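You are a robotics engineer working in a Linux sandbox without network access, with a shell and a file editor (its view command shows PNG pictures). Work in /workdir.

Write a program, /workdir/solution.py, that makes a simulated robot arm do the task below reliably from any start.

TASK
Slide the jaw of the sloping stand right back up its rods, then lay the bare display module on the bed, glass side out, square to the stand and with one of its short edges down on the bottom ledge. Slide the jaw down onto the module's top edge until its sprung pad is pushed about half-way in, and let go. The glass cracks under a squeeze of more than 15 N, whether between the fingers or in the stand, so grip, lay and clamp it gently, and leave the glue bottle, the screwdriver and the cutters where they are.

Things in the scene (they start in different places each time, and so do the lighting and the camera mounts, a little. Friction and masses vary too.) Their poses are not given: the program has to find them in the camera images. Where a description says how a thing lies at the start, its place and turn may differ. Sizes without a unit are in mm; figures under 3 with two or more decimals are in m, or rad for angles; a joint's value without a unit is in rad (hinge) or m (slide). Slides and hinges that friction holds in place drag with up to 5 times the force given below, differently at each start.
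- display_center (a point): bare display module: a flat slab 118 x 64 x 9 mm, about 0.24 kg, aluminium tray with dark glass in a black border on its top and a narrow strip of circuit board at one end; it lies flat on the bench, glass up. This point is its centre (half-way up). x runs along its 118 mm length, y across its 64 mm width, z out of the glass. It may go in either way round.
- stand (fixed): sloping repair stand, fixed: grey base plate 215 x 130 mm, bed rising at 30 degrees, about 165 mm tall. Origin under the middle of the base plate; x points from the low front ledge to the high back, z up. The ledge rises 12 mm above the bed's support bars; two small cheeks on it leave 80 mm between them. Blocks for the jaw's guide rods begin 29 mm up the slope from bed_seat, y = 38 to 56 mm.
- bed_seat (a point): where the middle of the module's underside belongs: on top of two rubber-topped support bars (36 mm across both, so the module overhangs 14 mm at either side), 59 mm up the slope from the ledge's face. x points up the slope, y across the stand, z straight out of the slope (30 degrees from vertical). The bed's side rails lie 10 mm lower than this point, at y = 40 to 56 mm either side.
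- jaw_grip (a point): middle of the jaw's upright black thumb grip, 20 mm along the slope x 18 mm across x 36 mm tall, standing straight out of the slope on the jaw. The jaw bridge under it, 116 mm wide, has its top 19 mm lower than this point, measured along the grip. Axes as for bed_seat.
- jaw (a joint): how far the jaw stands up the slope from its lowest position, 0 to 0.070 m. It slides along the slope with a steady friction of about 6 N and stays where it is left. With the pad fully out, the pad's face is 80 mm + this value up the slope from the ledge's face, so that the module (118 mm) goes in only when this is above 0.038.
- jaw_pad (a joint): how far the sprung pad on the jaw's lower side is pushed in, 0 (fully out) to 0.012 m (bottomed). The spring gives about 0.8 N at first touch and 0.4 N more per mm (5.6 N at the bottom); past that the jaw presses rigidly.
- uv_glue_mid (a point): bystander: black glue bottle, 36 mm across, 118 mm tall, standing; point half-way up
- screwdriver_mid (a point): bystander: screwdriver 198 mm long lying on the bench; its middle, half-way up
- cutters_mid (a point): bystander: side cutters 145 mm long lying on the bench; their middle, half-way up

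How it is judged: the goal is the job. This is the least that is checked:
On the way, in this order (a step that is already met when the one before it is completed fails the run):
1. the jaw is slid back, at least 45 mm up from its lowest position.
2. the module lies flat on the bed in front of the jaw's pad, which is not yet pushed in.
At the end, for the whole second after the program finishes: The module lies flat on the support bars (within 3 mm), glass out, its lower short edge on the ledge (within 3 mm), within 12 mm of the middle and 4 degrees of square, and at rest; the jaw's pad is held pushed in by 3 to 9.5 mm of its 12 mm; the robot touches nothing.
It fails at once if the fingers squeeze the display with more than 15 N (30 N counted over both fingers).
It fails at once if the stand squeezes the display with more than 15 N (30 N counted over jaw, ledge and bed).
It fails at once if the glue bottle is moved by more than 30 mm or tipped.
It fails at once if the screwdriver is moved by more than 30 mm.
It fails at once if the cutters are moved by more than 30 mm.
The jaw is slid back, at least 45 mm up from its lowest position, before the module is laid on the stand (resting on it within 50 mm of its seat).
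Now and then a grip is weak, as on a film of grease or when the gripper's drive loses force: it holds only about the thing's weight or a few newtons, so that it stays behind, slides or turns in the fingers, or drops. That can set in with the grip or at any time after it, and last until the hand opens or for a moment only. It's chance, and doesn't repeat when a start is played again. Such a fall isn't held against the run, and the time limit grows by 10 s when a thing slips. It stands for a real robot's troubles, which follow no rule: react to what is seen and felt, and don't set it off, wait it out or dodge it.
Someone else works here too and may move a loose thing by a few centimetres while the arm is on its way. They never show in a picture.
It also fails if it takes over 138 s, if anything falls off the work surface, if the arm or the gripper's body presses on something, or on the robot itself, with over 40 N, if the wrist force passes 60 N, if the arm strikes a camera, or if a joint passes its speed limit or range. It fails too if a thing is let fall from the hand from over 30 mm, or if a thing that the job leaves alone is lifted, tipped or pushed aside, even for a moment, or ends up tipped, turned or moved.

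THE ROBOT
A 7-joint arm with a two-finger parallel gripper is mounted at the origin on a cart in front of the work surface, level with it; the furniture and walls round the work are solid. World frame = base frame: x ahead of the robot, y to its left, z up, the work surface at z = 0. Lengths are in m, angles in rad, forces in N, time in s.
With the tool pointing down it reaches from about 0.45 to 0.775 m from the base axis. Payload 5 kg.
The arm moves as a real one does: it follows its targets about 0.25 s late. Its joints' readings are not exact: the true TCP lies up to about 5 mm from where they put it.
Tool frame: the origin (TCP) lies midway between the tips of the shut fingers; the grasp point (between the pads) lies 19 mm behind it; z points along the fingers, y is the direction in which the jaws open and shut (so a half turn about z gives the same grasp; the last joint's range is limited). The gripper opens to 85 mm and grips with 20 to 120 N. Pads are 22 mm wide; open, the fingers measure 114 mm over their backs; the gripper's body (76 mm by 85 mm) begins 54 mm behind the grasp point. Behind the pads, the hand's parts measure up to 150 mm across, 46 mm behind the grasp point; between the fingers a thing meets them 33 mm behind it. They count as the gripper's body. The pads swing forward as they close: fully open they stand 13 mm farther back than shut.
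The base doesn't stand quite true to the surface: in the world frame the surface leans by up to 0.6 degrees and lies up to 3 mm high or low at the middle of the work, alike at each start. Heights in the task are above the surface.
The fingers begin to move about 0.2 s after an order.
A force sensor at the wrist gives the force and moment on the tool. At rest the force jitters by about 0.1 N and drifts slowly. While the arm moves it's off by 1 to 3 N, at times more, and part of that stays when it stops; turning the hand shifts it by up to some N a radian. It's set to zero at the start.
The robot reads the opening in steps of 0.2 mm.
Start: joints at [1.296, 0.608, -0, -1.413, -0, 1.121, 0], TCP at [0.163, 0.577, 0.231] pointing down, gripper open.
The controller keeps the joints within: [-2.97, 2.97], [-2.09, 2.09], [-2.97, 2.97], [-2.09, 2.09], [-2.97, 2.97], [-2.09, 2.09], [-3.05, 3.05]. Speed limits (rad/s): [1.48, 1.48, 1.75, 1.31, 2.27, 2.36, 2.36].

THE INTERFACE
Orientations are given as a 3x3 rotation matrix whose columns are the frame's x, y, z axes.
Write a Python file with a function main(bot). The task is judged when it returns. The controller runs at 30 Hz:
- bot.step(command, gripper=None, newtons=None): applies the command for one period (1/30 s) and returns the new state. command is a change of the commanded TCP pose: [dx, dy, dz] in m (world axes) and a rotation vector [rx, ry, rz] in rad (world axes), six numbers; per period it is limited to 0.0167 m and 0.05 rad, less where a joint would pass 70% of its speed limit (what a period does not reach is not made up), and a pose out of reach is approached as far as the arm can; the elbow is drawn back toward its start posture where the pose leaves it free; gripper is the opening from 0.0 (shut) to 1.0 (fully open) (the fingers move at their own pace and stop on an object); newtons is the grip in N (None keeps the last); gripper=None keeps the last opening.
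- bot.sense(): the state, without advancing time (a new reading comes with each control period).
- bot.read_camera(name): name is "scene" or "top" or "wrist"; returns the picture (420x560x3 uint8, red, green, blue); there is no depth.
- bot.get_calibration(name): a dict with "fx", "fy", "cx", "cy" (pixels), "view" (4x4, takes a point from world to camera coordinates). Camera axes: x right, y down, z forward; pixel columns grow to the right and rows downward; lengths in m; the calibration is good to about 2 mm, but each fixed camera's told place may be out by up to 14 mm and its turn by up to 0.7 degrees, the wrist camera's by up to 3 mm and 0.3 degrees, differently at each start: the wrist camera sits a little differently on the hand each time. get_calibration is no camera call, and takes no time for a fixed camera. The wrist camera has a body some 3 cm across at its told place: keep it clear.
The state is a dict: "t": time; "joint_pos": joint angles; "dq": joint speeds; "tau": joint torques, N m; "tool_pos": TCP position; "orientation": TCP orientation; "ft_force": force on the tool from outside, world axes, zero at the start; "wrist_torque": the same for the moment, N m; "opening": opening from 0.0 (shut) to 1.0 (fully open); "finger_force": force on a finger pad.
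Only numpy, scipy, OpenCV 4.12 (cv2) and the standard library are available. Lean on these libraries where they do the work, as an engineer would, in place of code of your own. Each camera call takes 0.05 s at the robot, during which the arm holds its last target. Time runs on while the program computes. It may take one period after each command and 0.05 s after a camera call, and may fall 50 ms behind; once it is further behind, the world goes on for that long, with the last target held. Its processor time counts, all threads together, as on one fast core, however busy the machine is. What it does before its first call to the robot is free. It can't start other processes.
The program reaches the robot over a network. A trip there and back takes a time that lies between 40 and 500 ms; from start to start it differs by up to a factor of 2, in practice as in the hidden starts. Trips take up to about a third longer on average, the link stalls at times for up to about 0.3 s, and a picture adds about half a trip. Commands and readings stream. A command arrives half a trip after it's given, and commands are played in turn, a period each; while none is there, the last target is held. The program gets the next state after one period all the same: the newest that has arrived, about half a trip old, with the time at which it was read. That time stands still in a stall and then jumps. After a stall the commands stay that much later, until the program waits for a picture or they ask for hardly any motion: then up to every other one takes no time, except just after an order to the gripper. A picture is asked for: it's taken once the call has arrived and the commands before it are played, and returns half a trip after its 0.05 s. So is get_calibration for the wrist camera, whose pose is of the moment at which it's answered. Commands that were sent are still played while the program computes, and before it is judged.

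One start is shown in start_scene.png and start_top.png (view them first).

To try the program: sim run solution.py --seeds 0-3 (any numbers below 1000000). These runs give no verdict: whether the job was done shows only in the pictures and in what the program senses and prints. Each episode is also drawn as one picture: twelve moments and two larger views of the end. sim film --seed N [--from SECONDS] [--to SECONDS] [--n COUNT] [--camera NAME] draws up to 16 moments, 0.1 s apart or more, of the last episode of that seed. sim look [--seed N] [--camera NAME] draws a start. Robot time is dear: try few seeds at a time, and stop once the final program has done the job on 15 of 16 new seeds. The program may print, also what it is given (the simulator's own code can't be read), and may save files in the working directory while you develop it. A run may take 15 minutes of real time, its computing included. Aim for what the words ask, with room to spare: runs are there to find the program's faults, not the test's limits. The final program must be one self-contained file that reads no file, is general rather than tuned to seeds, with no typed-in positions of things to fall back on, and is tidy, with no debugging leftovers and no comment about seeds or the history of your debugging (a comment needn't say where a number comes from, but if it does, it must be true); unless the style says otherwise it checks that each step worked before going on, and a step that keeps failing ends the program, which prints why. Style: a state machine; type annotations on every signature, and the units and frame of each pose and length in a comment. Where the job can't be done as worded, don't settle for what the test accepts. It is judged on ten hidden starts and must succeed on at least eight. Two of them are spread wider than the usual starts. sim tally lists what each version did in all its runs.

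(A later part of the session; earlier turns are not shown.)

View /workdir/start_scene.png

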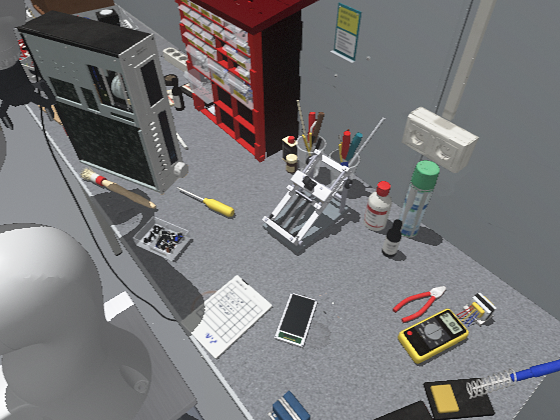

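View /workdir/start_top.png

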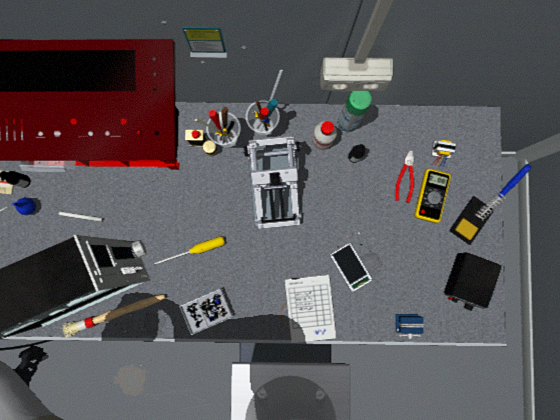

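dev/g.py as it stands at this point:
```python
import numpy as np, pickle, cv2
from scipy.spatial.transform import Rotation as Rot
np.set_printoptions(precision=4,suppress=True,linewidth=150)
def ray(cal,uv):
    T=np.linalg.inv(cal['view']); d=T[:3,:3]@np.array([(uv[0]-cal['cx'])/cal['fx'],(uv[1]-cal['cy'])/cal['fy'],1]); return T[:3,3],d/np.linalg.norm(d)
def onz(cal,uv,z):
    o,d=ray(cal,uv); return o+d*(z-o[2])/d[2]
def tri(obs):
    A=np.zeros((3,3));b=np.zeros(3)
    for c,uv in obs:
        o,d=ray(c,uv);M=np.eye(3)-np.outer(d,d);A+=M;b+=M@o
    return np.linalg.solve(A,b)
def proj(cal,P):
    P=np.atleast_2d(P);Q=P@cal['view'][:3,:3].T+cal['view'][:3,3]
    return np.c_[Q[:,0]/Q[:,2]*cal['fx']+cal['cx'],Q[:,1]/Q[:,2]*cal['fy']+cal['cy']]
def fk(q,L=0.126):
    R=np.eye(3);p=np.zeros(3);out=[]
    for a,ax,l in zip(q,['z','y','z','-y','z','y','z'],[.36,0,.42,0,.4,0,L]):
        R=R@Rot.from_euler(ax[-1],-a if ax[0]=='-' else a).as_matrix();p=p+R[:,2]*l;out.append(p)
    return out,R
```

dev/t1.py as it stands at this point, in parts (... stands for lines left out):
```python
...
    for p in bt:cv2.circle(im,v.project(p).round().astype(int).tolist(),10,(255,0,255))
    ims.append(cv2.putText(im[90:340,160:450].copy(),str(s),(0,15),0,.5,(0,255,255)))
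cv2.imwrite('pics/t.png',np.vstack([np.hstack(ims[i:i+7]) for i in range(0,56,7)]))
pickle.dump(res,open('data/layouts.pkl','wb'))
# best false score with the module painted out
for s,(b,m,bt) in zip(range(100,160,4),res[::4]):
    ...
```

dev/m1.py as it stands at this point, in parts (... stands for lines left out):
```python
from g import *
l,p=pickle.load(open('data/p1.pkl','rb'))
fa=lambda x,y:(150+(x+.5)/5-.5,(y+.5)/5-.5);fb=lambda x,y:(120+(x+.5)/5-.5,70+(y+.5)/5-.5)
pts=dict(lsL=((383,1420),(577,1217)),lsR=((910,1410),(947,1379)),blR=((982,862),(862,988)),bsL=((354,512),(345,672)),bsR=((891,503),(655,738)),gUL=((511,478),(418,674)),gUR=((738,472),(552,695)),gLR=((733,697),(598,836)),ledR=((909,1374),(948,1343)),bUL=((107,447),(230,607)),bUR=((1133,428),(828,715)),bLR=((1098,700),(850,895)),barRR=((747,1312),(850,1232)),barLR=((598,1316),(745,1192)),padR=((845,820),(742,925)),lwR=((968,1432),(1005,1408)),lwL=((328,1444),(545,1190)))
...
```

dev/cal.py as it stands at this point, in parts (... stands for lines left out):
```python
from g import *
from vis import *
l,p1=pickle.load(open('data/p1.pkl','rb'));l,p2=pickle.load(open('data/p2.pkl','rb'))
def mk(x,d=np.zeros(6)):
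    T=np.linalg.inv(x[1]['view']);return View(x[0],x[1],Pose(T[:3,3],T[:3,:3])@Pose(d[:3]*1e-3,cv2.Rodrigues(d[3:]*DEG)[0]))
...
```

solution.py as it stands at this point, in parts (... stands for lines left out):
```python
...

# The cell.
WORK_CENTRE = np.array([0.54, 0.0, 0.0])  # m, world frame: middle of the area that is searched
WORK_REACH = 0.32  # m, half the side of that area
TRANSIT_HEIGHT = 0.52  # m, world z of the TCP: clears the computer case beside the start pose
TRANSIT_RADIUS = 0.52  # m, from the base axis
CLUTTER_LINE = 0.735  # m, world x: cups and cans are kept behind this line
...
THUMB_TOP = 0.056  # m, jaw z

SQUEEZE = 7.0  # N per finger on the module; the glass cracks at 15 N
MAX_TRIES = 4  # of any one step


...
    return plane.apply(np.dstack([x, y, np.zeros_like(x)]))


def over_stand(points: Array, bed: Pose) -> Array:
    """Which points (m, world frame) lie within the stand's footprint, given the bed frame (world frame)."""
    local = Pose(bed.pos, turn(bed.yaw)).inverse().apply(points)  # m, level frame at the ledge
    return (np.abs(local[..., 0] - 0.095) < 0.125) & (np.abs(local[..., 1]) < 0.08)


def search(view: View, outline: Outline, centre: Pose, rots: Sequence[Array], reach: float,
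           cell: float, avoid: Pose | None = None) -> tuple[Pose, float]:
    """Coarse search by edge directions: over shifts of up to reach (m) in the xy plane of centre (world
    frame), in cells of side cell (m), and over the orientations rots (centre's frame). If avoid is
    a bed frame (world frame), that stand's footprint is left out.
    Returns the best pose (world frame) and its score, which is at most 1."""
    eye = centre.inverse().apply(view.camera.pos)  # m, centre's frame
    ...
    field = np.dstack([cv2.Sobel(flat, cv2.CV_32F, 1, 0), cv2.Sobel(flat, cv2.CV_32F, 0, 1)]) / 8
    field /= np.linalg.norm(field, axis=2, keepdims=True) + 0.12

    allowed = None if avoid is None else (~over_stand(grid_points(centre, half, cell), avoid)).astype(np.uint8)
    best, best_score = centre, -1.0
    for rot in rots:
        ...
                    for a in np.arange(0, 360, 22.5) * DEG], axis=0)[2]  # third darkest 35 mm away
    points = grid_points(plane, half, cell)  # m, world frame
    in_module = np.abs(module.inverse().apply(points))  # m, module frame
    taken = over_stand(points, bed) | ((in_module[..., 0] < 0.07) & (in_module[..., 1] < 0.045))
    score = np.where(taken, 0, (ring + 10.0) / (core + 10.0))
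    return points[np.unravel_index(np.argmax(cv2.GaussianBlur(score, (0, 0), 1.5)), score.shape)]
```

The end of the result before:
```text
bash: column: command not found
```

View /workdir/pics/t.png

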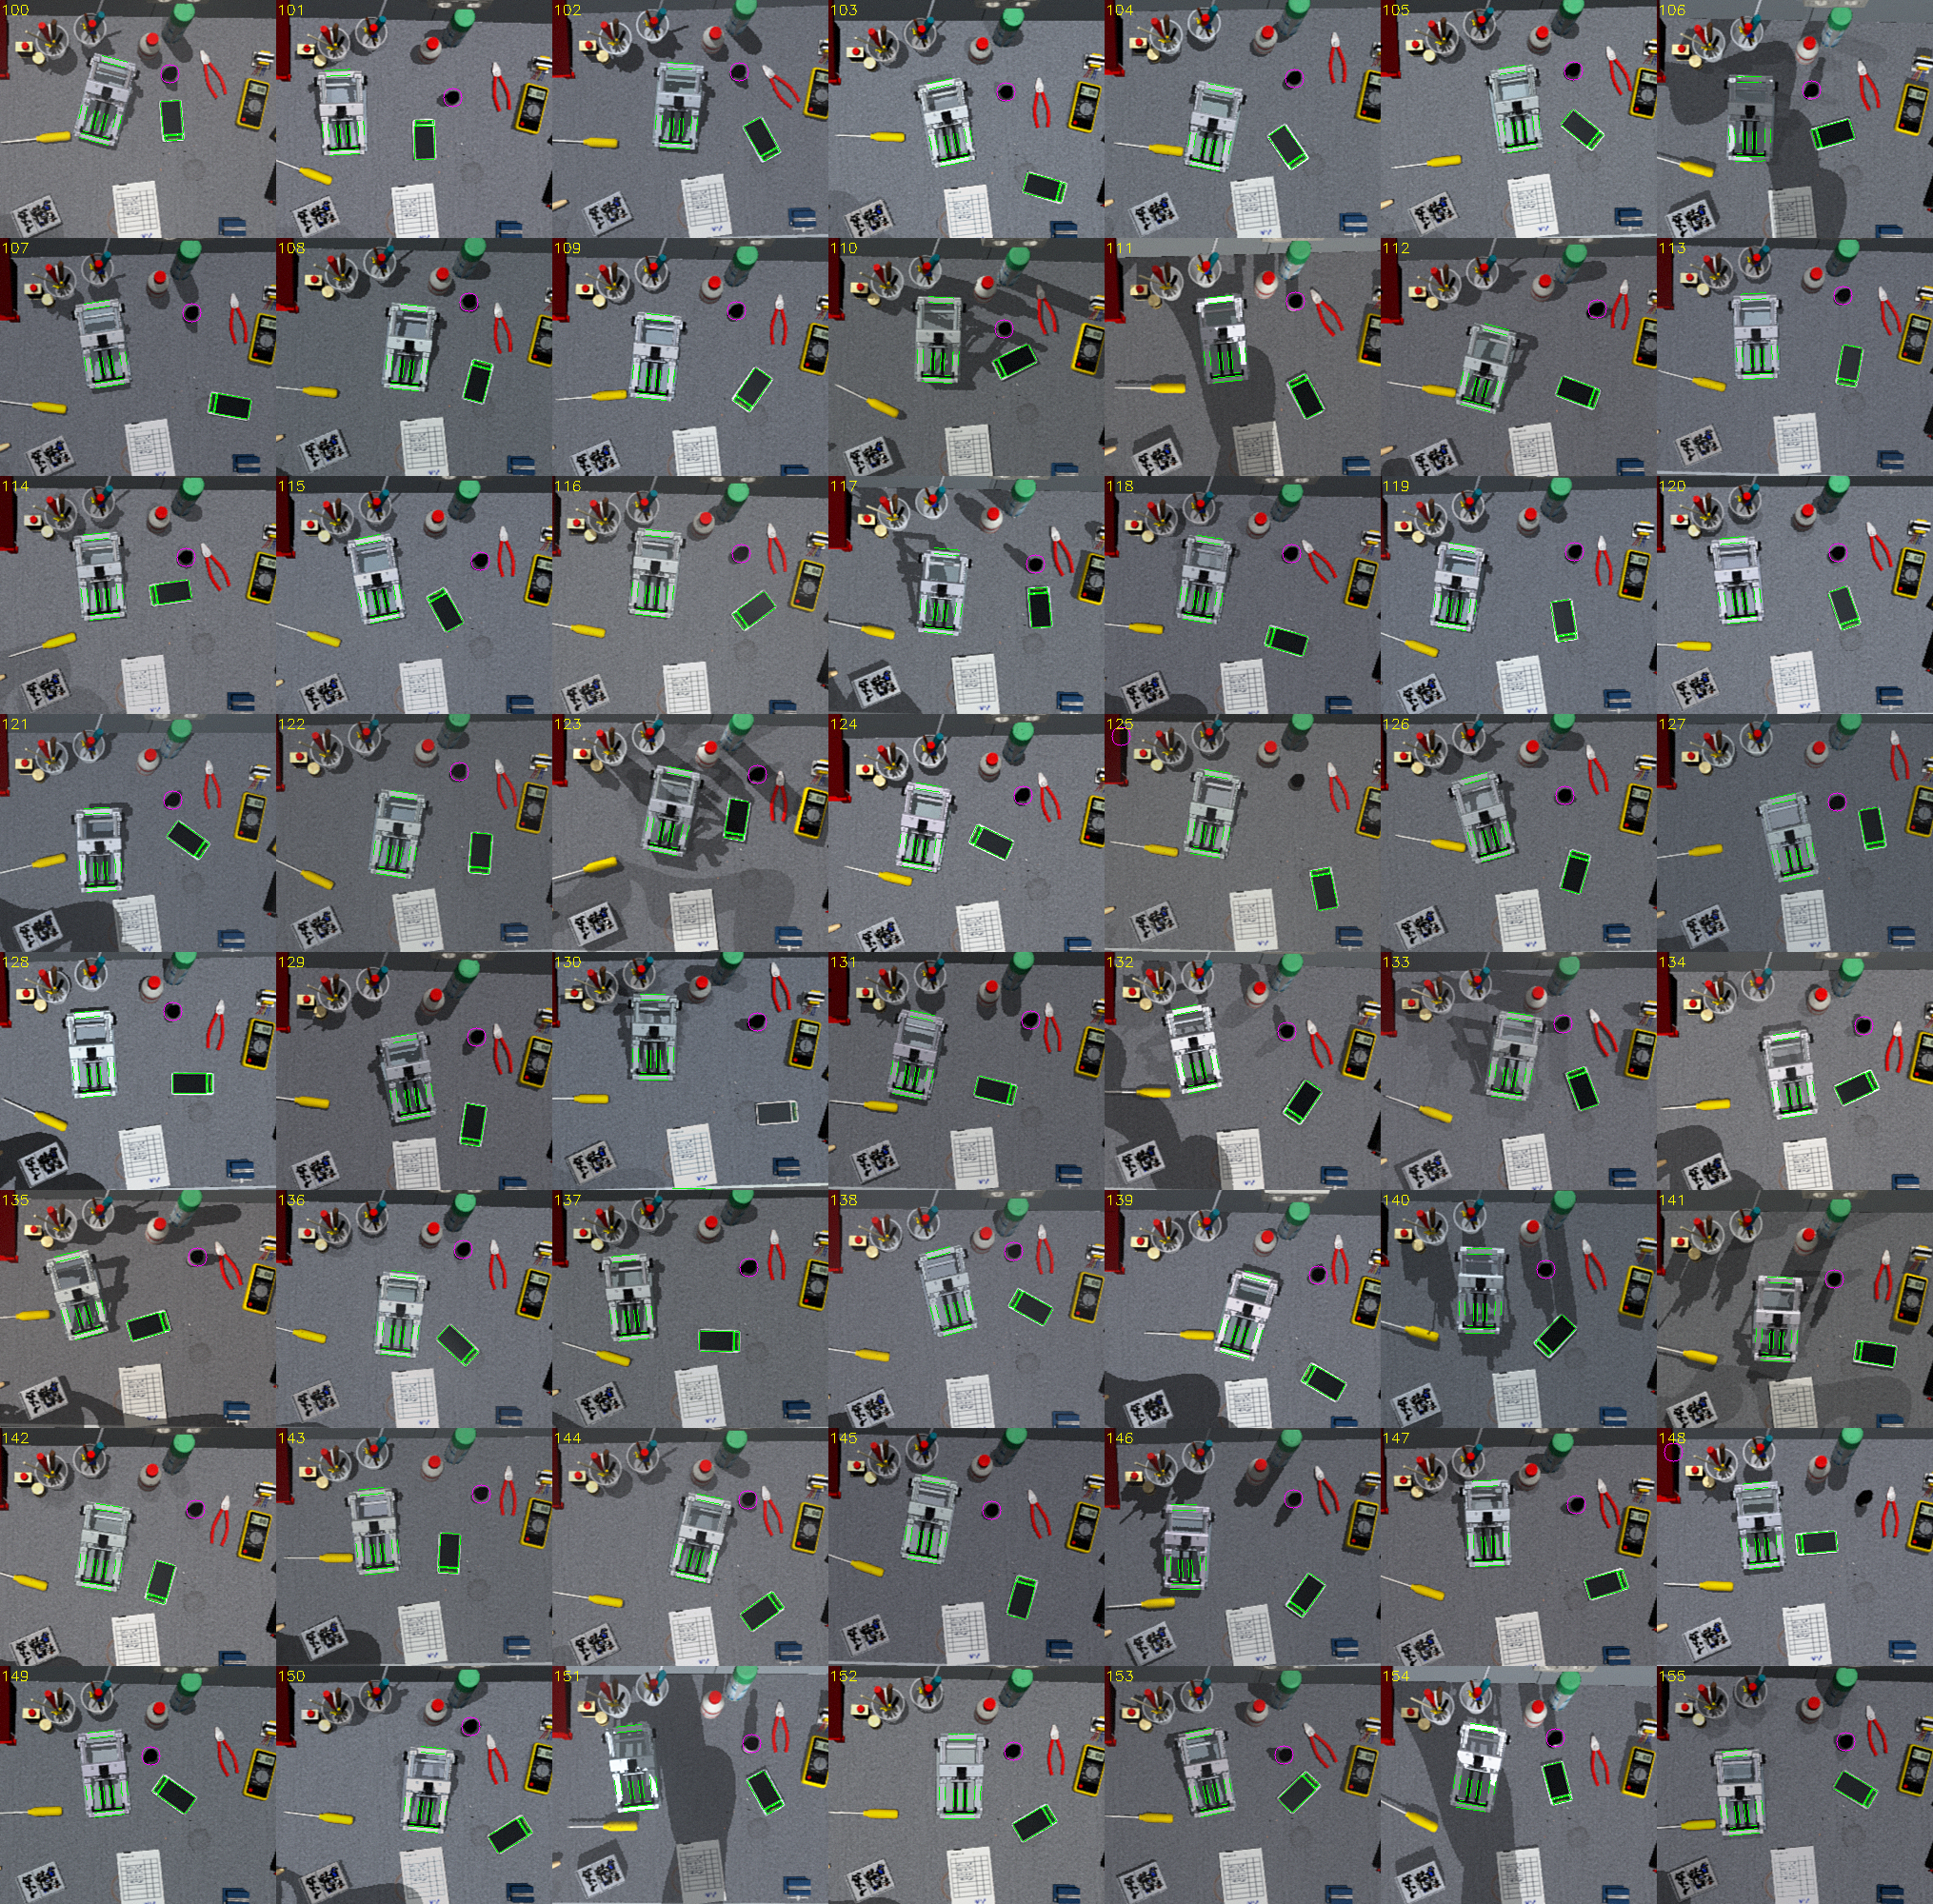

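```bash
cd /workdir; python3 - <<'E'
s=open('solution.py').read()
a=s.index('def over_stand');b=s.index('def search')
s=s[:a]+'''def open_bench(points: Array, bed: Pose) -> Array:
    """Which points (m, world frame) lie in the work ring and beside the stand, given its bed frame (world frame)."""
    local = Pose(bed.pos, turn(bed.yaw)).inverse().apply(points)  # m, level frame at the ledge
    radius = np.linalg.norm(points[..., :2], axis=-1)  # m, from the base axis
    on_stand = (np.abs(local[..., 0] - 0.095) < 0.125) & (np.abs(local[..., 1]) < 0.08)
    return ~on_stand & (radius > WORK_RING[0]) & (radius < WORK_RING[1])


'''+s[b:]
s=s.replace("(~over_stand(grid_points(centre, half, cell), avoid))","open_bench(grid_points(centre, half, cell), avoid)")
s=s.replace("taken = over_stand(points, bed) |","taken = ~open_bench(points, bed) |")
s=s.replace("that stand's footprint is left out.","only the open bench beside that stand is searched.")
s=s.replace("WORK_REACH = 0.32  # m, half the side of that area\n","WORK_REACH = 0.34  # m, half the side of that area\nWORK_RING = (0.34, 0.79)  # m, from the base axis: the part of it that the hand can get to\n")
s+='''

# ----------------------------------------------------------------------------- the arm

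class Arm:
    """Motion, grip and senses over a slow link. target is the pose that has been ordered so far."""

    def __init__(self, bot: Any) -> None:
        self.bot = bot
        self.state: dict[str, Any] = bot.sense()
        self.lens = bot.get_calibration("wrist")
        self.mount = self.pose.inverse() @ self.told_camera(self.lens)  # the wrist camera, tool frame
        self.target = self.pose  # world frame
        self.opening = FULL_OPENING  # m, as ordered

    @staticmethod
    def told_camera(calibration: dict[str, Any]) -> Pose:
        """The camera's pose (world frame) in a calibration."""
        view = np.asarray(calibration["view"])
        return Pose(view[:3, 3], view[:3, :3]).inverse()

    @property
    def pose(self) -> Pose:
        """The tool's pose (world frame) as last read."""
        return Pose(np.array(self.state["tool_pos"]), np.array(self.state["orientation"]))

    @property
    def force(self) -> Array:
        """Force on the tool (N, world frame), including the sensor's offset."""
        return np.array(self.state["ft_force"])

    @property
    def squeeze(self) -> float:
        """Force on a finger pad (N)."""
        return float(self.state["finger_force"])

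    def step(self, target: Pose | None = None) -> None:
        """Orders target (world frame) for one period, or holds the last one."""
        target = target or self.target
        command = np.r_[target.pos - self.target.pos, rotvec(target.rot @ self.target.rot.T)]
        self.state = self.bot.step(command.tolist(), self.opening / FULL_OPENING, GRIP_SETTING)
        self.target = target

    def hold(self, seconds: float) -> None:
        for _ in range(round(seconds / PERIOD)):
            self.step()

    def move(self, goal: Pose, speed: float = 0.25, stop: Callable[[], bool] | None = None) -> bool:
        """Moves in a line to goal (world frame), at no more than speed (m/s). Returns False if stop cut it short."""
        start = self.target  # world frame
        shift, twist = goal.pos - start.pos, rotvec(goal.rot @ start.rot.T)  # m and rad, world frame
        tilt = np.linalg.norm(goal.rot[:, 2] - start.rot[:, 2])  # rad
        cruise = max((np.linalg.norm(shift) + 0.7 * WRIST_TO_TCP * tilt) / speed,
                     np.linalg.norm(twist) / 1.0, 0.05)  # s
        ramp = min(0.4, np.sqrt(0.4 * cruise))  # s
        times = (np.arange(int(np.ceil((cruise + ramp) / PERIOD))) + 0.5) * PERIOD
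        pace = np.minimum(np.minimum(times, times[::-1]) / ramp, 1)
        for share in np.cumsum(pace) / pace.sum():
            self.step(Pose(start.pos + share * shift, Rotation.from_rotvec(share * twist).as_matrix() @ start.rot))
            if stop and stop():
                return False
        return True

    def settle(self, within: float = 0.0) -> None:
        """Holds until the readings show the arm at rest, or within the given distance (m) of its target."""
        self.hold(0.6)
        began = self.state["t"]  # s
        moved, still_at = began, self.pose  # s, world frame
        while self.state["t"] - began < 2.0:
            distance, angle = self.pose.gap_to(self.target)
            if max(distance, 0.2 * angle) < max(within, 0.2 * MM) or self.state["t"] - moved > 0.3:
                return
            self.step()
            distance, angle = self.pose.gap_to(still_at)
            if max(distance, 0.2 * angle) > 0.1 * MM:
                moved, still_at = self.state["t"], self.pose

    def resting_force(self) -> Array:
        """The force reading (N, world frame) once the arm has come to rest."""
        self.settle()
        readings = []
        for _ in range(5):
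            self.step()
            readings.append(self.force)
        return np.mean(readings, axis=0)

    def feel(self, direction: Array, distance: float, lead: float, threshold: float) -> Pose | None:
        """Creeps along direction (world frame) for up to distance (m), until a force of threshold (N) opposes
        it. The target never gets more than lead (m) ahead of the reading, which bounds the force
        however late the link is. Returns the last target (world frame) at which the tool was still free,
        without going back to it, or None if it touched nothing."""
        rest = self.resting_force()
        start, origin, began = self.target, self.pose.pos, self.state["t"]  # world frame; m, world frame; s
        ordered = free = 0.0  # m, along direction
        while free < distance and self.state["t"] - began < 15:
            ordered = max(ordered, min(ordered + lead / 0.6 * PERIOD, free + lead))
            self.step(start.shifted(direction * ordered))
            if (rest - self.force) @ direction > threshold:
                return start.shifted(direction * free)
            free = float((self.pose.pos - origin) @ direction)
        return None

    def look(self) -> View:
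        """A wrist picture at rest, with the tool in free space. Takes up any motion that the controller cut off."""
        self.settle(2 * MM)
        image = self.bot.read_camera("wrist")
        self.state = self.bot.sense()
        distance, angle = self.pose.gap_to(self.target)
        if distance > 0.6 * MM or angle > 0.15 * DEG:
            self.target = self.pose
        return View(image, self.lens, self.pose @ self.mount)

    def look_from_top(self) -> View:
        calibration = self.bot.get_calibration("top")
        return View(self.bot.read_camera("top"), calibration, self.told_camera(calibration))

    def await_fingers(self) -> None:
        """Holds until the readings show the fingers at rest after the last order."""
        self.hold(0.8)
        began = changed = self.state["t"]  # s
        last = (self.state["opening"], self.squeeze)
        while self.state["t"] - changed < 0.25 and self.state["t"] - began < 1.5:
            self.step()
            if abs(self.state["opening"] - last[0]) > 1e-3 or abs(self.squeeze - last[1]) > 0.3:
                changed, last = self.state["t"], (self.state["opening"], self.squeeze)

    def pinch(self) -> bool:
        """Closes on the module by position, since even the gripper's lowest force setting would crack the
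        glass. The order stays shallow enough to be safe should a weak drive recover. True if it is held."""
        for self.opening in np.linspace(MODULE_WIDTH + 7 * MM, MODULE_WIDTH + 0.2 * MM, 20):
            self.step()
        self.await_fingers()
        for _ in range(4):
            if abs(self.squeeze - SQUEEZE) < 1.5:
                break
            change = np.clip((SQUEEZE - self.squeeze) / FINGER_STIFFNESS, -0.5 * MM, 0.5 * MM)  # m
            self.opening = max(self.opening - change, MODULE_WIDTH - 0.5 * MM)
            self.await_fingers()
        return self.squeeze > SQUEEZE / 2


# ----------------------------------------------------------------------------- planning

def setback(opening: float) -> float:
    """How far (m) the fingertips stand behind the TCP at an opening (m); the pads swing on 57.5 mm links."""
    return 0.0572 - float(np.sqrt(0.0575 ** 2 - (opening / 2 - 0.0055) ** 2))


def grasp_pose(module: Pose, flipped: bool, lean: float) -> Pose:
    """Tool pose (world frame) that grips the module (world frame) across its middle, with the fingertips 1 mm
    above its underside. The camera is over the board, or over the other end if flipped, and the hand
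    leans by lean (rad) that way, so that it need not tilt by the whole slope at the stand."""
    heading = module @ Pose(np.zeros(3), turn(np.pi * flipped))  # world frame
    rot = turn(0, -lean) @ POINTING_DOWN  # heading's frame
    rise = PAD_HALF_WIDTH * np.sin(lean)  # m, of the tips' middle over their low corner
    tips = np.array([-rise, 0, rise + 1 * MM])  # m, heading's frame
    return heading @ Pose(tips + rot[:, 2] * setback(MODULE_WIDTH), rot)


def seat_pose(bed: Pose, reverse: bool = False) -> Pose:
    """The seated module's pose (world frame), with its board up the slope, or down it if reverse."""
    return bed @ Pose(np.array([MODULE_LENGTH / 2, 0, 0]), turn(np.pi * reverse))


def wrist_of(tool: Pose) -> Array:
    """The wrist's centre (m, world frame) for a tool pose (world frame)."""
    return tool.apply([0, 0, -WRIST_TO_TCP])


def reach_margin(tool: Pose) -> float:
    """How far (m) a tool pose (world frame) lies inside the arm's reach."""
    distance = np.linalg.norm(wrist_of(tool) - UP * SHOULDER_HEIGHT)  # m
    return float(min(distance - WRIST_REACH[0], WRIST_REACH[1] - distance))


def stand_tool(bed: Pose, point: Sequence[float], tilt: float) -> Pose:
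    """Tool pose (world frame) with the TCP at point (m, bed frame), camera up the slope, and the
    fingers tilted by tilt (rad) from the vertical towards the slope."""
    return Pose(bed.apply(point), turn(bed.yaw, tilt) @ POINTING_DOWN)


def reachable_tilt(bed: Pose, points: Sequence[Sequence[float]], wanted: float) -> float:
    """The largest tilt (rad) up to wanted at which stand_tool reaches all the points (m, bed frame)."""
    for tilt in np.arange(wanted, 0, -DEG):
        if all(reach_margin(stand_tool(bed, point, tilt)) > 0.012 for point in points):
            return float(tilt)
    return 0.0


def clearance(tool: Pose, bed: Pose, bottle: Array) -> float:
    """Least gap (m) from the hand at tool to the stand at bed (poses in the world frame), to the glue bottle at
    bottle (m, world frame) and to the clutter. Obstacles count as upright columns."""
    tops = bed.apply([[x, y, 0.02] for x in np.arange(0, 0.22, 0.015) for y in (-0.048, 0.048)]
                     + [[0.195, y, -0.005] for y in (-0.06, 0.06)])  # m, world frame: rails and knobs
    columns = np.vstack([tops, np.r_[bottle[:2], BOTTLE_HEIGHT]])  # m, world frame
    radii = np.r_[np.full(len(tops), 0.017), BOTTLE_RADIUS]  # m
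    balls = tool.apply(HAND_BALLS[:, :3])  # m, world frame
    beside = np.linalg.norm(balls[:, None, :2] - columns[:, :2], axis=2) - radii  # m
    above = balls[:, None, 2] - columns[:, 2]  # m
    gaps = np.hypot(np.maximum(beside, 0), np.maximum(above, 0)).min(axis=1)  # m
    return float((np.minimum(gaps, CLUTTER_LINE - balls[:, 0]) - HAND_BALLS[:, 3]).min())


def plan_grasp(module: Pose, bed: Pose, bottle: Array, yaw_now: float) -> tuple[bool, float, float]:
    """Chooses flipped and lean (rad) for grasp_pose, for room round the hand and reach both at the module
    and at the stand (poses and the bottle's place in the world frame, m). yaw_now (rad, world frame)
    is the hand's heading. Also returns the least margin (m), which is negative if nothing fits."""
    options = []
    for flipped in (False, True):
        for lean in np.arange(0, 23, 2) * DEG:
            tool = grasp_pose(module, flipped, lean)  # world frame
            laying = seat_pose(bed, flipped) @ module.inverse() @ tool  # world frame
            wrist = wrist_of(tool)  # m, world frame
            yaw = bed.yaw + wrap(tool.yaw - bed.yaw)  # rad, reached by turning the short way from the stand
            spare_turn = LAST_JOINT_RANGE - abs(np.arctan2(wrist[1], wrist[0]) - yaw)  # rad
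            margins = np.array([  # m
                clearance(tool, bed, bottle), 0.1 * spare_turn,
                min(reach_margin(tool), reach_margin(tool.shifted(UP * (SHOULDER_HEIGHT - wrist[2])))),
                min(reach_margin(laying), reach_margin(laying.shifted(bed.rot[:, 2] * 0.02)))])
            shortfall = np.maximum(1 - margins / [0.03, 0.025, 0.02, 0.025], 0)
            cost = (10 * np.sum(shortfall ** 2) + 100 * np.sum(margins < 0)
                    + (lean / (15 * DEG) - 1) ** 2 + 0.3 * abs(wrap(yaw - yaw_now)))
            options.append((cost, flipped, float(lean), float(margins.min())))
    return min(options)[1:]


# ----------------------------------------------------------------------------- the job

class State(Enum):
    LOCATE = auto()
    SURVEY_STAND = auto()
    OPEN_JAW = auto()
    FIND_MODULE = auto()
    GRASP = auto()
    CARRY = auto()
    LAY = auto()
    INSPECT = auto()
    REGRASP_ON_BED = auto()
    SEARCH_BENCH = auto()
    CLAMP = auto()
    DONE = auto()


class Task:
    """The state machine. Each state's method does one step, checks it, and returns the next state."""

    bed: Pose  # world frame
    module: Pose  # world frame, where it last lay
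    bottle: Array  # m, world frame
    jaw: float  # m, as last measured
    flipped: bool  # the grasp, as for grasp_pose
    lean: float  # rad, likewise
    held: Pose  # the module in the tool frame, as the wrist camera sees it

    def __init__(self, bot: Any) -> None:
        self.arm = Arm(bot)
        self.trouble = "no reason noted"

    def run(self) -> None:
        steps: dict[State, Callable[[], State]] = {
            State.LOCATE: self.locate, State.SURVEY_STAND: self.survey_stand, State.OPEN_JAW: self.open_jaw,
            State.FIND_MODULE: self.find_module, State.GRASP: self.grasp, State.CARRY: self.carry,
            State.LAY: self.lay, State.INSPECT: self.inspect, State.REGRASP_ON_BED: self.regrasp_on_bed,
            State.SEARCH_BENCH: self.search_bench, State.CLAMP: self.clamp}
        tries: Counter[State] = Counter()
        state = State.LOCATE
        while state is not State.DONE:
            tries[state] += 1
            if tries[state] > MAX_TRIES:
                raise Failure(f"{state.name} was tried {MAX_TRIES} times; last, {self.trouble}")
            print(f"{self.arm.state['t']:5.1f} s {state.name}")
            state = steps[state]()

    def because(self, trouble: str, state: State) -> State:
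        """Notes a failed check and hands over to the state that deals with it."""
        self.trouble = trouble
        print(f"        {trouble}")
        return state

    # ---- states

    def locate(self) -> State:
        """Finds the things roughly, then crosses over the computer case."""
        view = self.arm.look_from_top()
        bed = spot_stand(view)
        module = bed and spot_module(view, WORK_CENTRE, WORK_REACH, bed)
        if bed is None or module is None:
            return self.because("the top camera does not show both stand and module", State.LOCATE)
        self.bed, self.module, self.bottle = bed, module, spot_bottle(view, bed, module)

        start = self.arm.target  # world frame
        outward = start.pos[:2] / np.linalg.norm(start.pos[:2])
        self.arm.move(Pose(np.r_[outward * TRANSIT_RADIUS, TRANSIT_HEIGHT], start.rot))
        self.arm.move(Pose(np.r_[bed.pos[:2], TRANSIT_HEIGHT - 0.05], turn(bed.yaw) @ POINTING_DOWN), 0.35)
        return State.SURVEY_STAND

    def survey_stand(self) -> State:
        """Measures the stand and its jaw, the second time from straight in front."""
        rough = self.bed  # world frame
        for reach in (0.06, 0.008):  # m
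            view = self.view_stand()
            bed = measure_stand(view, self.bed, reach)
            if bed is None:
                return self.because("the wrist camera does not show the stand", State.SURVEY_STAND)
            self.bed = bed
        error = np.r_[(self.bed.pos - rough.pos)[:2], 0]  # m, world frame: the top camera's
        self.module, self.bottle = self.module.shifted(error), self.bottle + error
        if not self.read_jaw(view):
            return self.because("the jaw cannot be made out", State.SURVEY_STAND)
        return State.OPEN_JAW

    def open_jaw(self) -> State:
        """Pushes the jaw up to the end of its rods."""
        self.push_jaw(JAW_TRAVEL)
        if not self.read_jaw(self.view_stand()):
            return self.because("the jaw cannot be made out", State.SURVEY_STAND)
        if self.jaw < JAW_TRAVEL - 4 * MM:
            return self.because(f"the jaw is only {self.jaw / MM:.1f} mm back", State.OPEN_JAW)
        return State.FIND_MODULE

    def find_module(self) -> State:
        """Measures the module from above, with the hand already turned for the grasp."""
        self.arm.opening = HOVER_OPENING
        self.arm.move(self.arm.target.at_height(max(self.arm.target.pos[2], LOOK_HEIGHT)))
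        self.choose_grasp()
        self.swing_to(grasp_pose(self.module, self.flipped, self.lean).at_height(LOOK_HEIGHT))
        view = self.arm.look()
        rough = spot_module(view, self.module.pos, 0.08, self.bed)
        module = rough and measure_module(view, rough, 0.008, range(-4, 5, 2), 0.5)
        if module is None:
            return self.because("the module is not where it was", State.SEARCH_BENCH)
        self.module = module
        if self.choose_grasp() < -5 * MM:
            raise Failure("there is no room to grasp the module without touching its neighbours")
        return State.GRASP

    def grasp(self) -> State:
        """Straddles the module, feels for the bench, pinches the module and lifts it a little."""
        arm = self.arm
        grip = grasp_pose(self.module, self.flipped, self.lean)  # world frame
        if arm.target.gap_to(grip.at_height(LOOK_HEIGHT))[0] > 0.015 or arm.target.gap_to(grip)[1] > 10 * DEG:
            self.swing_to(grip.at_height(LOOK_HEIGHT))
        arm.move(grip.shifted(UP * 0.018), 0.2)
        module = measure_module(arm.look(), self.module, 0.012, range(-6, 7, 2), 0.5)
        if module is None or np.linalg.norm((module.pos - self.module.pos)[:2]) > 0.012:
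            return self.because("the module has moved", State.FIND_MODULE)
        self.flipped ^= module.gap_to(self.module)[1] > np.pi / 2
        self.module = Pose(module.pos, turn(module.yaw))

        grip = grasp_pose(self.module, self.flipped, self.lean)
        swing = grip.rot[:, 2] * (setback(HOVER_OPENING) - setback(MODULE_WIDTH))  # m, world frame: tips' advance
        arm.move(grip.shifted(swing + UP * 0.018), 0.05)
        arm.move(grip.shifted(swing + UP * 0.004), 0.04)
        touch = arm.feel(-UP, 0.011, 1.3 * MM, 2.5)
        if touch is None:
            return self.because("the fingers did not find the bench", State.FIND_MODULE)
        grip = touch.shifted(UP * MM - swing)
        arm.step(touch)
        arm.move(grip, 0.03)
        if not arm.pinch():
            self.let_go(UP)
            return self.because("the fingers do not get hold of the module", State.FIND_MODULE)

        self.held = grip.inverse() @ self.module
        arm.move(grip.shifted(UP * 0.015), 0.05)
        held = self.look_at_held()
        if held is None or arm.squeeze < SQUEEZE / 2 or not self.sits_as_before(held, 3 * MM, 3 * DEG):
            arm.move(grip.shifted(UP * MM), 0.015)
            self.let_go(UP)
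            return self.because("the module slips in the fingers", State.FIND_MODULE)
        self.held = held
        return State.CARRY

    def carry(self) -> State:
        """Takes the module to just above the bed."""
        arm = self.arm
        above = self.laying_pose(0.008, 0.022)  # world frame
        for goal in (arm.target.at_height(CARRY_HEIGHT), above.at_height(CARRY_HEIGHT), above):
            if not arm.move(goal, 0.2, lambda: arm.squeeze < 0.2):
                self.let_go(UP)
                return self.because("the module fell from the fingers", State.INSPECT)
        return State.LAY

    def lay(self) -> State:
        """Sets the module's lower edge against the ledge, lowers it onto the bars, and lets go."""
        arm = self.arm
        up_slope, normal = self.bed.rot[:, 0], self.bed.rot[:, 2]  # world frame
        held = self.look_at_held()
        if held is None:
            return self.abandon_lay()
        self.held = held
        arm.move(self.laying_pose(0.008, 0.010), 0.06)
        arm.move(self.laying_pose(0.002, 0.002), 0.03)
        for direction, lead in ((-up_slope, 0.8 * MM), (-normal, 0.45 * MM)):
            touch = arm.feel(direction, 0.006, lead, 1.5)
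            if touch is not None:
                arm.step(touch.shifted(-direction * 0.15 * MM))
        self.let_go(normal)
        return State.INSPECT

    def inspect(self) -> State:
        """Checks that the module lies in its seat."""
        view = self.view_stand()
        module = self.module_on_bed(view)
        if module is None:
            return self.because("the module is not on the bed", State.SEARCH_BENCH)
        self.module = module
        if not self.is_seated(module, 0.005):
            return self.because("the module is not in its seat", State.REGRASP_ON_BED)
        if not self.read_jaw(view):
            return self.because("the jaw cannot be made out", State.INSPECT)
        return State.CLAMP

    def regrasp_on_bed(self) -> State:
        """Takes hold of a module that lies askew on the bed."""
        arm = self.arm
        normal = self.bed.rot[:, 2]  # world frame
        self.flipped = bool(self.module.rot[:, 0] @ self.bed.rot[:, 0] < 0)
        grip = grasp_pose(self.module, self.flipped, self.lean)  # world frame
        arm.opening = RELEASE_OPENING
        arm.move(grip.shifted(normal * 0.025), 0.15)
        arm.move(grip.shifted(normal * 0.012), 0.05)
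        if arm.feel(-normal, 0.010, 1.5 * MM, 2.5) is not None:
            self.let_go(normal)
            return self.because("the fingers cannot get down beside the module", State.INSPECT)
        arm.move(grip, 0.02)
        if not arm.pinch():
            self.let_go(normal)
            return self.because("the fingers do not get hold of the module", State.INSPECT)
        self.held = grip.inverse() @ self.module
        arm.move(grip.shifted(normal * 0.02 + self.bed.rot[:, 0] * 0.003), 0.04)
        return State.LAY

    def search_bench(self) -> State:
        """Looks for a lost module from high up."""
        arm = self.arm
        arm.opening = FULL_OPENING
        arm.move(arm.target.at_height(max(arm.target.pos[2], LOOK_HEIGHT)))
        centre = (self.module.pos + seat_pose(self.bed).pos) / 2  # m, world frame
        self.swing_to(Pose(np.r_[centre[:2], 0.32], turn(0, 5 * DEG) @ POINTING_DOWN))
        module = spot_module(arm.look(), centre, 0.25, self.bed)
        if module is None:
            return self.because("the module is nowhere to be seen glass up", State.SEARCH_BENCH)
        self.module = module
        return State.FIND_MODULE

    def clamp(self) -> State:
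        """Pushes the jaw down until the pad is half-way in, and checks the result."""
        self.push_jaw(JAW_CLAMPED)
        view = self.view_stand()
        module = self.module_on_bed(view)
        if module is None or not self.is_seated(module, 0.002) or not self.read_jaw(view):
            raise Failure("after clamping, the module is not seen in its seat under the jaw")
        pad = MODULE_LENGTH - PAD_AT_LOWEST - self.jaw  # m
        if abs(self.jaw - JAW_CLAMPED) > 1.5 * MM:
            return self.because(f"the pad is {pad / MM:.1f} mm in", State.CLAMP)
        print(f"Done: the module is in its seat and the pad is {pad / MM:.1f} mm in.")
        return State.DONE

    # ---- parts of steps

    def view_stand(self) -> View:
        """A picture of the whole stand, between the open fingers."""
        point = (0.100, 0, 0.110)  # m, bed frame
        self.arm.opening = FULL_OPENING
        self.swing_to(stand_tool(self.bed, point, reachable_tilt(self.bed, [point], 15 * DEG)))
        return self.arm.look()

    def swing_to(self, goal: Pose) -> None:
        """Moves to goal (world frame), turning the hand the way round that the last joint allows."""
        start = self.arm.target  # world frame
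        yaw_from, yaw_to = (wrap(pose.yaw - self.bed.yaw) for pose in (start, goal))  # rad, from the stand's heading
        if abs(yaw_to - yaw_from) > 0.9 * np.pi:
            halfway = turn(self.bed.yaw + (yaw_from + yaw_to) / 2) @ POINTING_DOWN  # world frame
            self.arm.move(Pose((start.pos + goal.pos) / 2, halfway))
        self.arm.move(goal)

    def read_jaw(self, view: View) -> bool:
        jaw = measure_jaw(view, self.bed)
        if jaw is not None:
            self.jaw = jaw
        return jaw is not None

    def push_jaw(self, goal: float) -> None:
        """Slides the jaw to the value goal (m) with the shut fingers against its thumb grip. The travel
        counts from where the fingers feel the grip, and allows for their give and the arm's."""
        arm = self.arm
        sign = 1 if goal > self.jaw else -1
        direction, normal = sign * self.bed.rot[:, 0], self.bed.rot[:, 2]  # world frame
        depth, over = 0.015, THUMB_TOP + 0.018  # m, of the tips below the grip's top; m, bed z
        face = PAD_AT_LOWEST + self.jaw + THUMB_CENTRE - sign * THUMB_HALF_LENGTH  # m, bed x
        nearest = [(face - 0.03, 0, z) for z in (THUMB_TOP - depth, over)]  # m, bed frame
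        tilt = reachable_tilt(self.bed, nearest, (15 if sign > 0 else 24) * DEG)  # rad
        lean = SLOPE - tilt  # rad, up the slope from its normal
        overhang = PAD_HALF_WIDTH / np.cos(lean) + (depth * np.tan(lean) if sign > 0 else 0)  # m, from the TCP
        behind = face - sign * (overhang + 0.006)  # m, bed x
        start = stand_tool(self.bed, (behind, 0, THUMB_TOP - depth), tilt)  # world frame

        arm.opening = 0.0
        arm.move(stand_tool(self.bed, (behind, 0, over + 0.01), tilt), 0.2)
        arm.await_fingers()
        arm.move(start, 0.08)
        rest = arm.resting_force()
        touch = arm.feel(direction, 0.014, 2.5 * MM, 2.0)
        if touch is not None:
            travel = abs(goal - self.jaw)  # m

            def jammed() -> bool:
                return bool(np.linalg.norm(arm.force - rest) > 48)

            if arm.move(touch.shifted(direction * max(travel - 1.5 * MM, 0)), 0.018, jammed):
                arm.settle()
                slid = (arm.pose.pos - touch.pos) @ direction - FINGER_FLEX * (rest - arm.force) @ direction  # m
                arm.move(arm.target.shifted(direction * np.clip(travel - slid, 0, 0.008)), 0.006, jammed)
                arm.hold(0.5)
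        arm.move(arm.target.shifted(-direction * 0.008), 0.05)
        arm.move(arm.target.shifted(normal * 0.035), 0.15)

    def choose_grasp(self) -> float:
        """Plans the grasp for the module's present pose and returns its least margin (m)."""
        self.flipped, self.lean, margin = plan_grasp(self.module, self.bed, self.bottle, self.arm.target.yaw)
        return margin

    def look_at_held(self) -> Pose | None:
        """The module's pose in the tool frame, or None if it is not seen between the fingers."""
        view = self.arm.look()
        expected = self.arm.pose @ self.held  # world frame
        module = measure_module(view, expected, 0.02, range(-4, 5, 2), 5)
        if module is None or module.gap_to(expected)[1] > np.pi / 2:
            return None
        return self.arm.pose.inverse() @ module

    def sits_as_before(self, held: Pose, shift: float, angle: float) -> bool:
        """Whether held (tool frame) is the known grasp, to within shift (m) along the module's length and
        thickness and angle (rad). Sideways the fingers centre it."""
        change = self.held.inverse() @ held  # module frame
        return bool(np.hypot(change.pos[0], change.pos[2]) < shift and np.linalg.norm(rotvec(change.rot)) < angle)

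    def laying_pose(self, gap: float, height: float) -> Pose:
        """Tool pose (world frame) that holds the module gap (m) from the ledge and height (m) over the bars."""
        offset = self.bed.rot @ np.array([gap, 0, height])  # m, world frame
        return seat_pose(self.bed, self.flipped).shifted(offset) @ self.held.inverse()

    def abandon_lay(self) -> State:
        """Gives up a module that cannot be made out in the fingers, as low over the bed as it will go."""
        normal = self.bed.rot[:, 2]  # world frame
        if self.arm.squeeze > 0.2:
            self.arm.feel(-normal, 0.018, 2 * MM, 2.0)
        self.let_go(normal)
        return self.because("the module has slipped in the fingers", State.INSPECT)

    def let_go(self, away: Array) -> None:
        """Opens the fingers and backs off along away (world frame)."""
        self.arm.opening = RELEASE_OPENING
        self.arm.await_fingers()
        self.arm.move(self.arm.target.shifted(away * 0.03), 0.1)

    def module_on_bed(self, view: View) -> Pose | None:
        """The module's pose (world frame) if it lies on the bed."""
        return (measure_module(view, seat_pose(self.bed), 0.008, range(-4, 5, 2), 2)
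                or measure_module(view, seat_pose(self.bed), 0.04, range(-30, 31, 3), 6))

    def is_seated(self, module: Pose, gap: float) -> bool:
        """Whether the module (world frame) lies flat, square and central, within gap (m) of the ledge."""
        error = seat_pose(self.bed).inverse() @ module  # seat's frame
        return bool(np.all(np.abs(error.pos) < [gap, 0.007, 0.0025])
                    and abs(error.rot[1, 0]) < 2.5 * DEG and np.hypot(*error.rot[:2, 2]) < 3 * DEG)


def main(bot: Any) -> None:
    cv2.setNumThreads(1)
    try:
        Task(bot).run()
    except Failure as failure:
        print(f"Stopped: {failure}.")
'''
s=s.replace("MAX_TRIES = 4","HOVER_OPENING = 0.080  # m, while the fingers go down beside the module on the bench\nRELEASE_OPENING = 0.072  # m, where they must stay inside the bed's side rails\nMAX_TRIES = 4")
open('solution.py','w').write(s)
E
python3 dev/t1.py | awk 'NR>60||/None/{print} NR<=60{printf "%s %s %s | ",$1,$2,$3}'
cat > dev/t2.py <<'E'
import sys,time;sys.path.insert(0,'.')
from g import *
import solution as S
from solution import *
cv2.setNumThreads(1)
for i,(b,m,bt) in enumerate(pickle.load(open('data/layouts.pkl','rb'))):
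    t=time.time();f,l,mg=plan_grasp(m,b,bt[0],b.yaw);g=grasp_pose(m,f,l);print(100+i,round(g.yaw/DEG),round(l/DEG),round(mg/MM),round(clearance(g,b,bt[0])/MM),bt[0][:2].round(2),end=' | ' if i%3<2 else '\n')
print(time.time()-t)
l,p1=pickle.load(open('data/p1.pkl','rb'));l,p2=pickle.load(open('data/p2.pkl','rb'))
def mk(x):return View(x[0],x[1],Arm.told_camera(x[1]))
g=Pose(np.array([.53,.10,.043]),turn(-12*DEG,SLOPE))
for x in (p1[0],p1[1],p1[2],p1[4],p2[4]):
    t=time.time();b=measure_stand(mk(x),g,.06);print(b and (b.pos,b.yaw/DEG,np.arcsin(b.rot[2,:2])/DEG,measure_jaw(mk(x),b)),time.time()-t)
t=time.time();m=measure_module(mk(p2[13]),seat_pose(b),.008,range(-4,5,2),2);e=seat_pose(b).inverse()@m;print(e.pos/MM,rotvec(e.rot)/DEG,time.time()-t)
for x in (p1[9],p1[10],p1[11],p2[5],p2[6]):
    t=time.time();r=spot_module(mk(x),np.array([.5,-.1]),.08,b);m=measure_module(mk(x),r,.008,range(-4,5,2),.5);print(m.pos,m.yaw/DEG,time.time()-t)
E
python3 dev/t2.py
```

```text
100 [0.58, 0.6] | 101 [0.56, 0.47] | 102 [0.56, 0.57] | 103 [0.57, 0.54] | 104 [0.57, 0.65] | 105 [0.55, 0.53] | 106 [0.6, 0.61] | 107 [0.64, 0.62] | 108 [0.65, 0.63] | 109 [0.65, 0.6] | 110 [0.64, 0.55] | 111 [0.66, 0.6] | 112 [0.53, 0.65] | 113 [0.56, 0.47] | 114 [0.64, 0.56] | 115 [0.65, 0.57] | 116 [0.61, 0.56] | 117 [0.51, 0.61] | 118 [0.56, 0.52] | 119 [0.57, 0.57] | 120 [0.61, 0.6] | 121 [0.5, 0.55] | 122 [0.56, 0.62] | 123 [0.62, 0.62] | 124 [0.55, 0.53] | 125 [0.53, 0.6] | 126 [0.61, 0.56] | 127 [0.52, 0.63] | 128 [0.65, 0.68] | 129 [0.57, 0.6] | 130 [0.64, 0.59] | 131 [0.58, 0.55] | 132 [0.65, 0.57] | 133 [0.58, 0.61] | 134 [0.61, 0.66] | 135 [0.6, 0.55] | 136 [0.51, 0.45] | 137 [0.64, 0.64] | 138 [0.6, 0.62] | 139 [0.6, 0.58] | 140 [0.58, 0.64] | 141 [0.55, 0.61] | 142 [0.58, 0.53] | 143 [0.52, 0.55] | 144 [0.59, 0.55] | 145 [0.62, 0.48] | 146 [0.48, 0.43] | 147 [0.66, 0.59] | 148 [0.64, 0.57] | 149 [0.6, 0.61] | 150 [0.56, 0.62] | 151 [0.58, 0.55] | 152 [0.58, 0.65] | 153 [0.61, 0.55] | 154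 [0.61, 0.6] | 155 [0.56, 0.62] | 156 [0.5, 0.6] | 157 [0.58, 0.62] | 158 [0.59, 0.62] | 159 [0.52, 0.5] | [0.49] [ 0.57   -0.1125  0.    ]
[0.35] [0.3175 0.22   0.    ]
[0.45] [0.32   0.2275 0.    ]
[0.4] [0.2925 0.21   0.    ]
[0.4] [ 0.5775 -0.34    0.    ]
[0.43] [ 0.5375 -0.155   0.    ]
[0.36] [0.2875 0.2125 0.    ]
[0.42] [0.3225 0.2375 0.    ]
[0.54] [ 0.4875 -0.185   0.    ]
[0.36] [0.325  0.2475 0.    ]
[0.36] [0.315 0.26  0.   ]
[0.38] [0.31   0.2425 0.    ]
[0.36] [0.325  0.2175 0.    ]
[0.39] [0.315  0.2425 0.    ]
[0.37] [0.3  0.23 0.  ]
100 -15 6 28 28 [ 0.7 -0.1] | 101 0 14 31 31 [ 0.63 -0.12] | 102 30 14 48 48 [ 0.7  -0.15]
103 75 16 18 84 [ 0.64 -0.12] | 104 35 18 29 32 [ 0.68 -0.16] | 105 50 8 22 27 [ 0.7  -0.16]
106 -75 14 34 43 [ 0.65 -0.06] | 107 80 14 59 159 [ 0.69 -0.16] | 108 -15 14 45 63 [ 0.72 -0.16]
109 -35 14 31 127 [ 0.7  -0.14] | 110 115 22 0 0 [ 0.65 -0.12] | 111 25 14 68 95 [ 0.73 -0.16]
112 70 18 28 63 [ 0.7  -0.23] | 113 -10 14 51 51 [ 0.74 -0.15] | 114 100 6 24 24 [ 0.68 -0.14]
115 30 14 29 29 [ 0.66 -0.2 ] | 116 -55 14 63 63 [ 0.68 -0.15] | 117 -175 14 35 73 [ 0.66 -0.2 ]
118 75 14 54 73 [ 0.68 -0.15] | 119 -15 0 22 25 [ 0.69 -0.17] | 120 -15 2 16 16 [ 0.69 -0.13]
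121 -15 20 1 1 [ 0.66 -0.11] | 122 -5 16 30 82 [ 0.74 -0.14] | 123 -10 0 18 18 [ 0.73 -0.2 ]
124 -115 14 52 52 [ 0.68 -0.17] | 125 10 14 82 157 [ 0.72 -0.16] | 126 -15 14 68 80 [ 0.68 -0.14]
127 10 16 13 13 [ 0.66 -0.13] | 128 90 14 75 84 [ 0.74 -0.11] | 129 -10 18 25 26 [ 0.66 -0.18]
130 -15 0 5 5 [ 0.71 -0.2 ] | 131 75 14 42 42 [ 0.71 -0.19] | 132 -15 4 27 27 [ 0.68 -0.14]
133 20 14 34 34 [ 0.7  -0.14] | 134 -65 18 30 71 [ 0.7 -0.2] | 135 -75 14 75 86 [ 0.72 -0.18]
136 -135 18 28 63 [ 0.74 -0.15] | 137 90 14 63 63 [ 0.68 -0.18] | 138 60 14 53 53 [ 0.73 -0.14]
139 60 18 27 68 [ 0.66 -0.22] | 140 -45 14 76 90 [ 0.68 -0.09] | 141 80 20 23 74 [ 0.65 -0.12]
142 -15 16 30 30 [ 0.68 -0.17] | 143 -5 14 45 45 [ 0.72 -0.2 ] | 144 -55 16 55 95 [ 0.7  -0.17]
145 -15 14 107 136 [ 0.67 -0.08] | 146 -35 14 43 158 [ 0.7  -0.16] | 147 -15 4 30 30 [ 0.69 -0.17]
148 -85 14 65 65 [ 0.71 -0.21] | 149 -125 14 54 74 [ 0.65 -0.05] | 150 -60 18 28 140 [ 0.73 -0.17]
151 -150 14 81 96 [ 0.68 -0.18] | 152 -60 14 42 107 [ 0.66 -0.14] | 153 135 18 27 27 [ 0.65 -0.13]
154 -165 14 44 77 [ 0.7  -0.12] | 155 60 16 27 48 [ 0.69 -0.15] | 156 45 22 19 117 [ 0.66 -0.14]
157 35 14 29 29 [ 0.66 -0.14] | 158 -90 14 35 35 [ 0.66 -0.1 ] | 159 -15 22 22 39 [ 0.65 -0.21]
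0.004617452621459961
(array([0.5105, 0.1194, 0.0453]), -15.01315584661653, array([30.2686,  0.1112]), 0.0196825105946188) 0.10765194892883301
(array([0.5101, 0.1191, 0.0455]), -14.848159696679332, array([30.2834,  0.1229]), 0.019550324305239578) 0.10015869140625
(array([0.5101, 0.1194, 0.0466]), -14.826873289295484, array([30.1498,  0.0694]), 0.019299742768581332) 0.10599017143249512
(array([0.5096, 0.1197, 0.0449]), -14.768665493853495, array([30.1275,  0.1128]), 0.019834948363543395) 0.10142827033996582
(array([0.5101, 0.1196, 0.0465]), -14.821742077334473, array([30.0648,  0.0671]), 0.06750689280172491) 0.10481643676757812
[ 3.7385 -0.588   0.2636] [ 0.1816 -0.2236  2.1981] 0.05435585975646973
[ 0.4945 -0.096   0.001 ] 25.30762046843778 0.20050406455993652
[ 0.4949 -0.0967  0.0027] 25.197227961414054 0.19632887840270996
[ 0.4948 -0.0968  0.0028] 25.174631084693342 0.19840049743652344
[ 0.4947 -0.0968  0.0029] 25.19896025885119 0.1946415901184082
[ 0.4946 -0.097   0.0029] 25.219917341932685 0.20178508758544922
```

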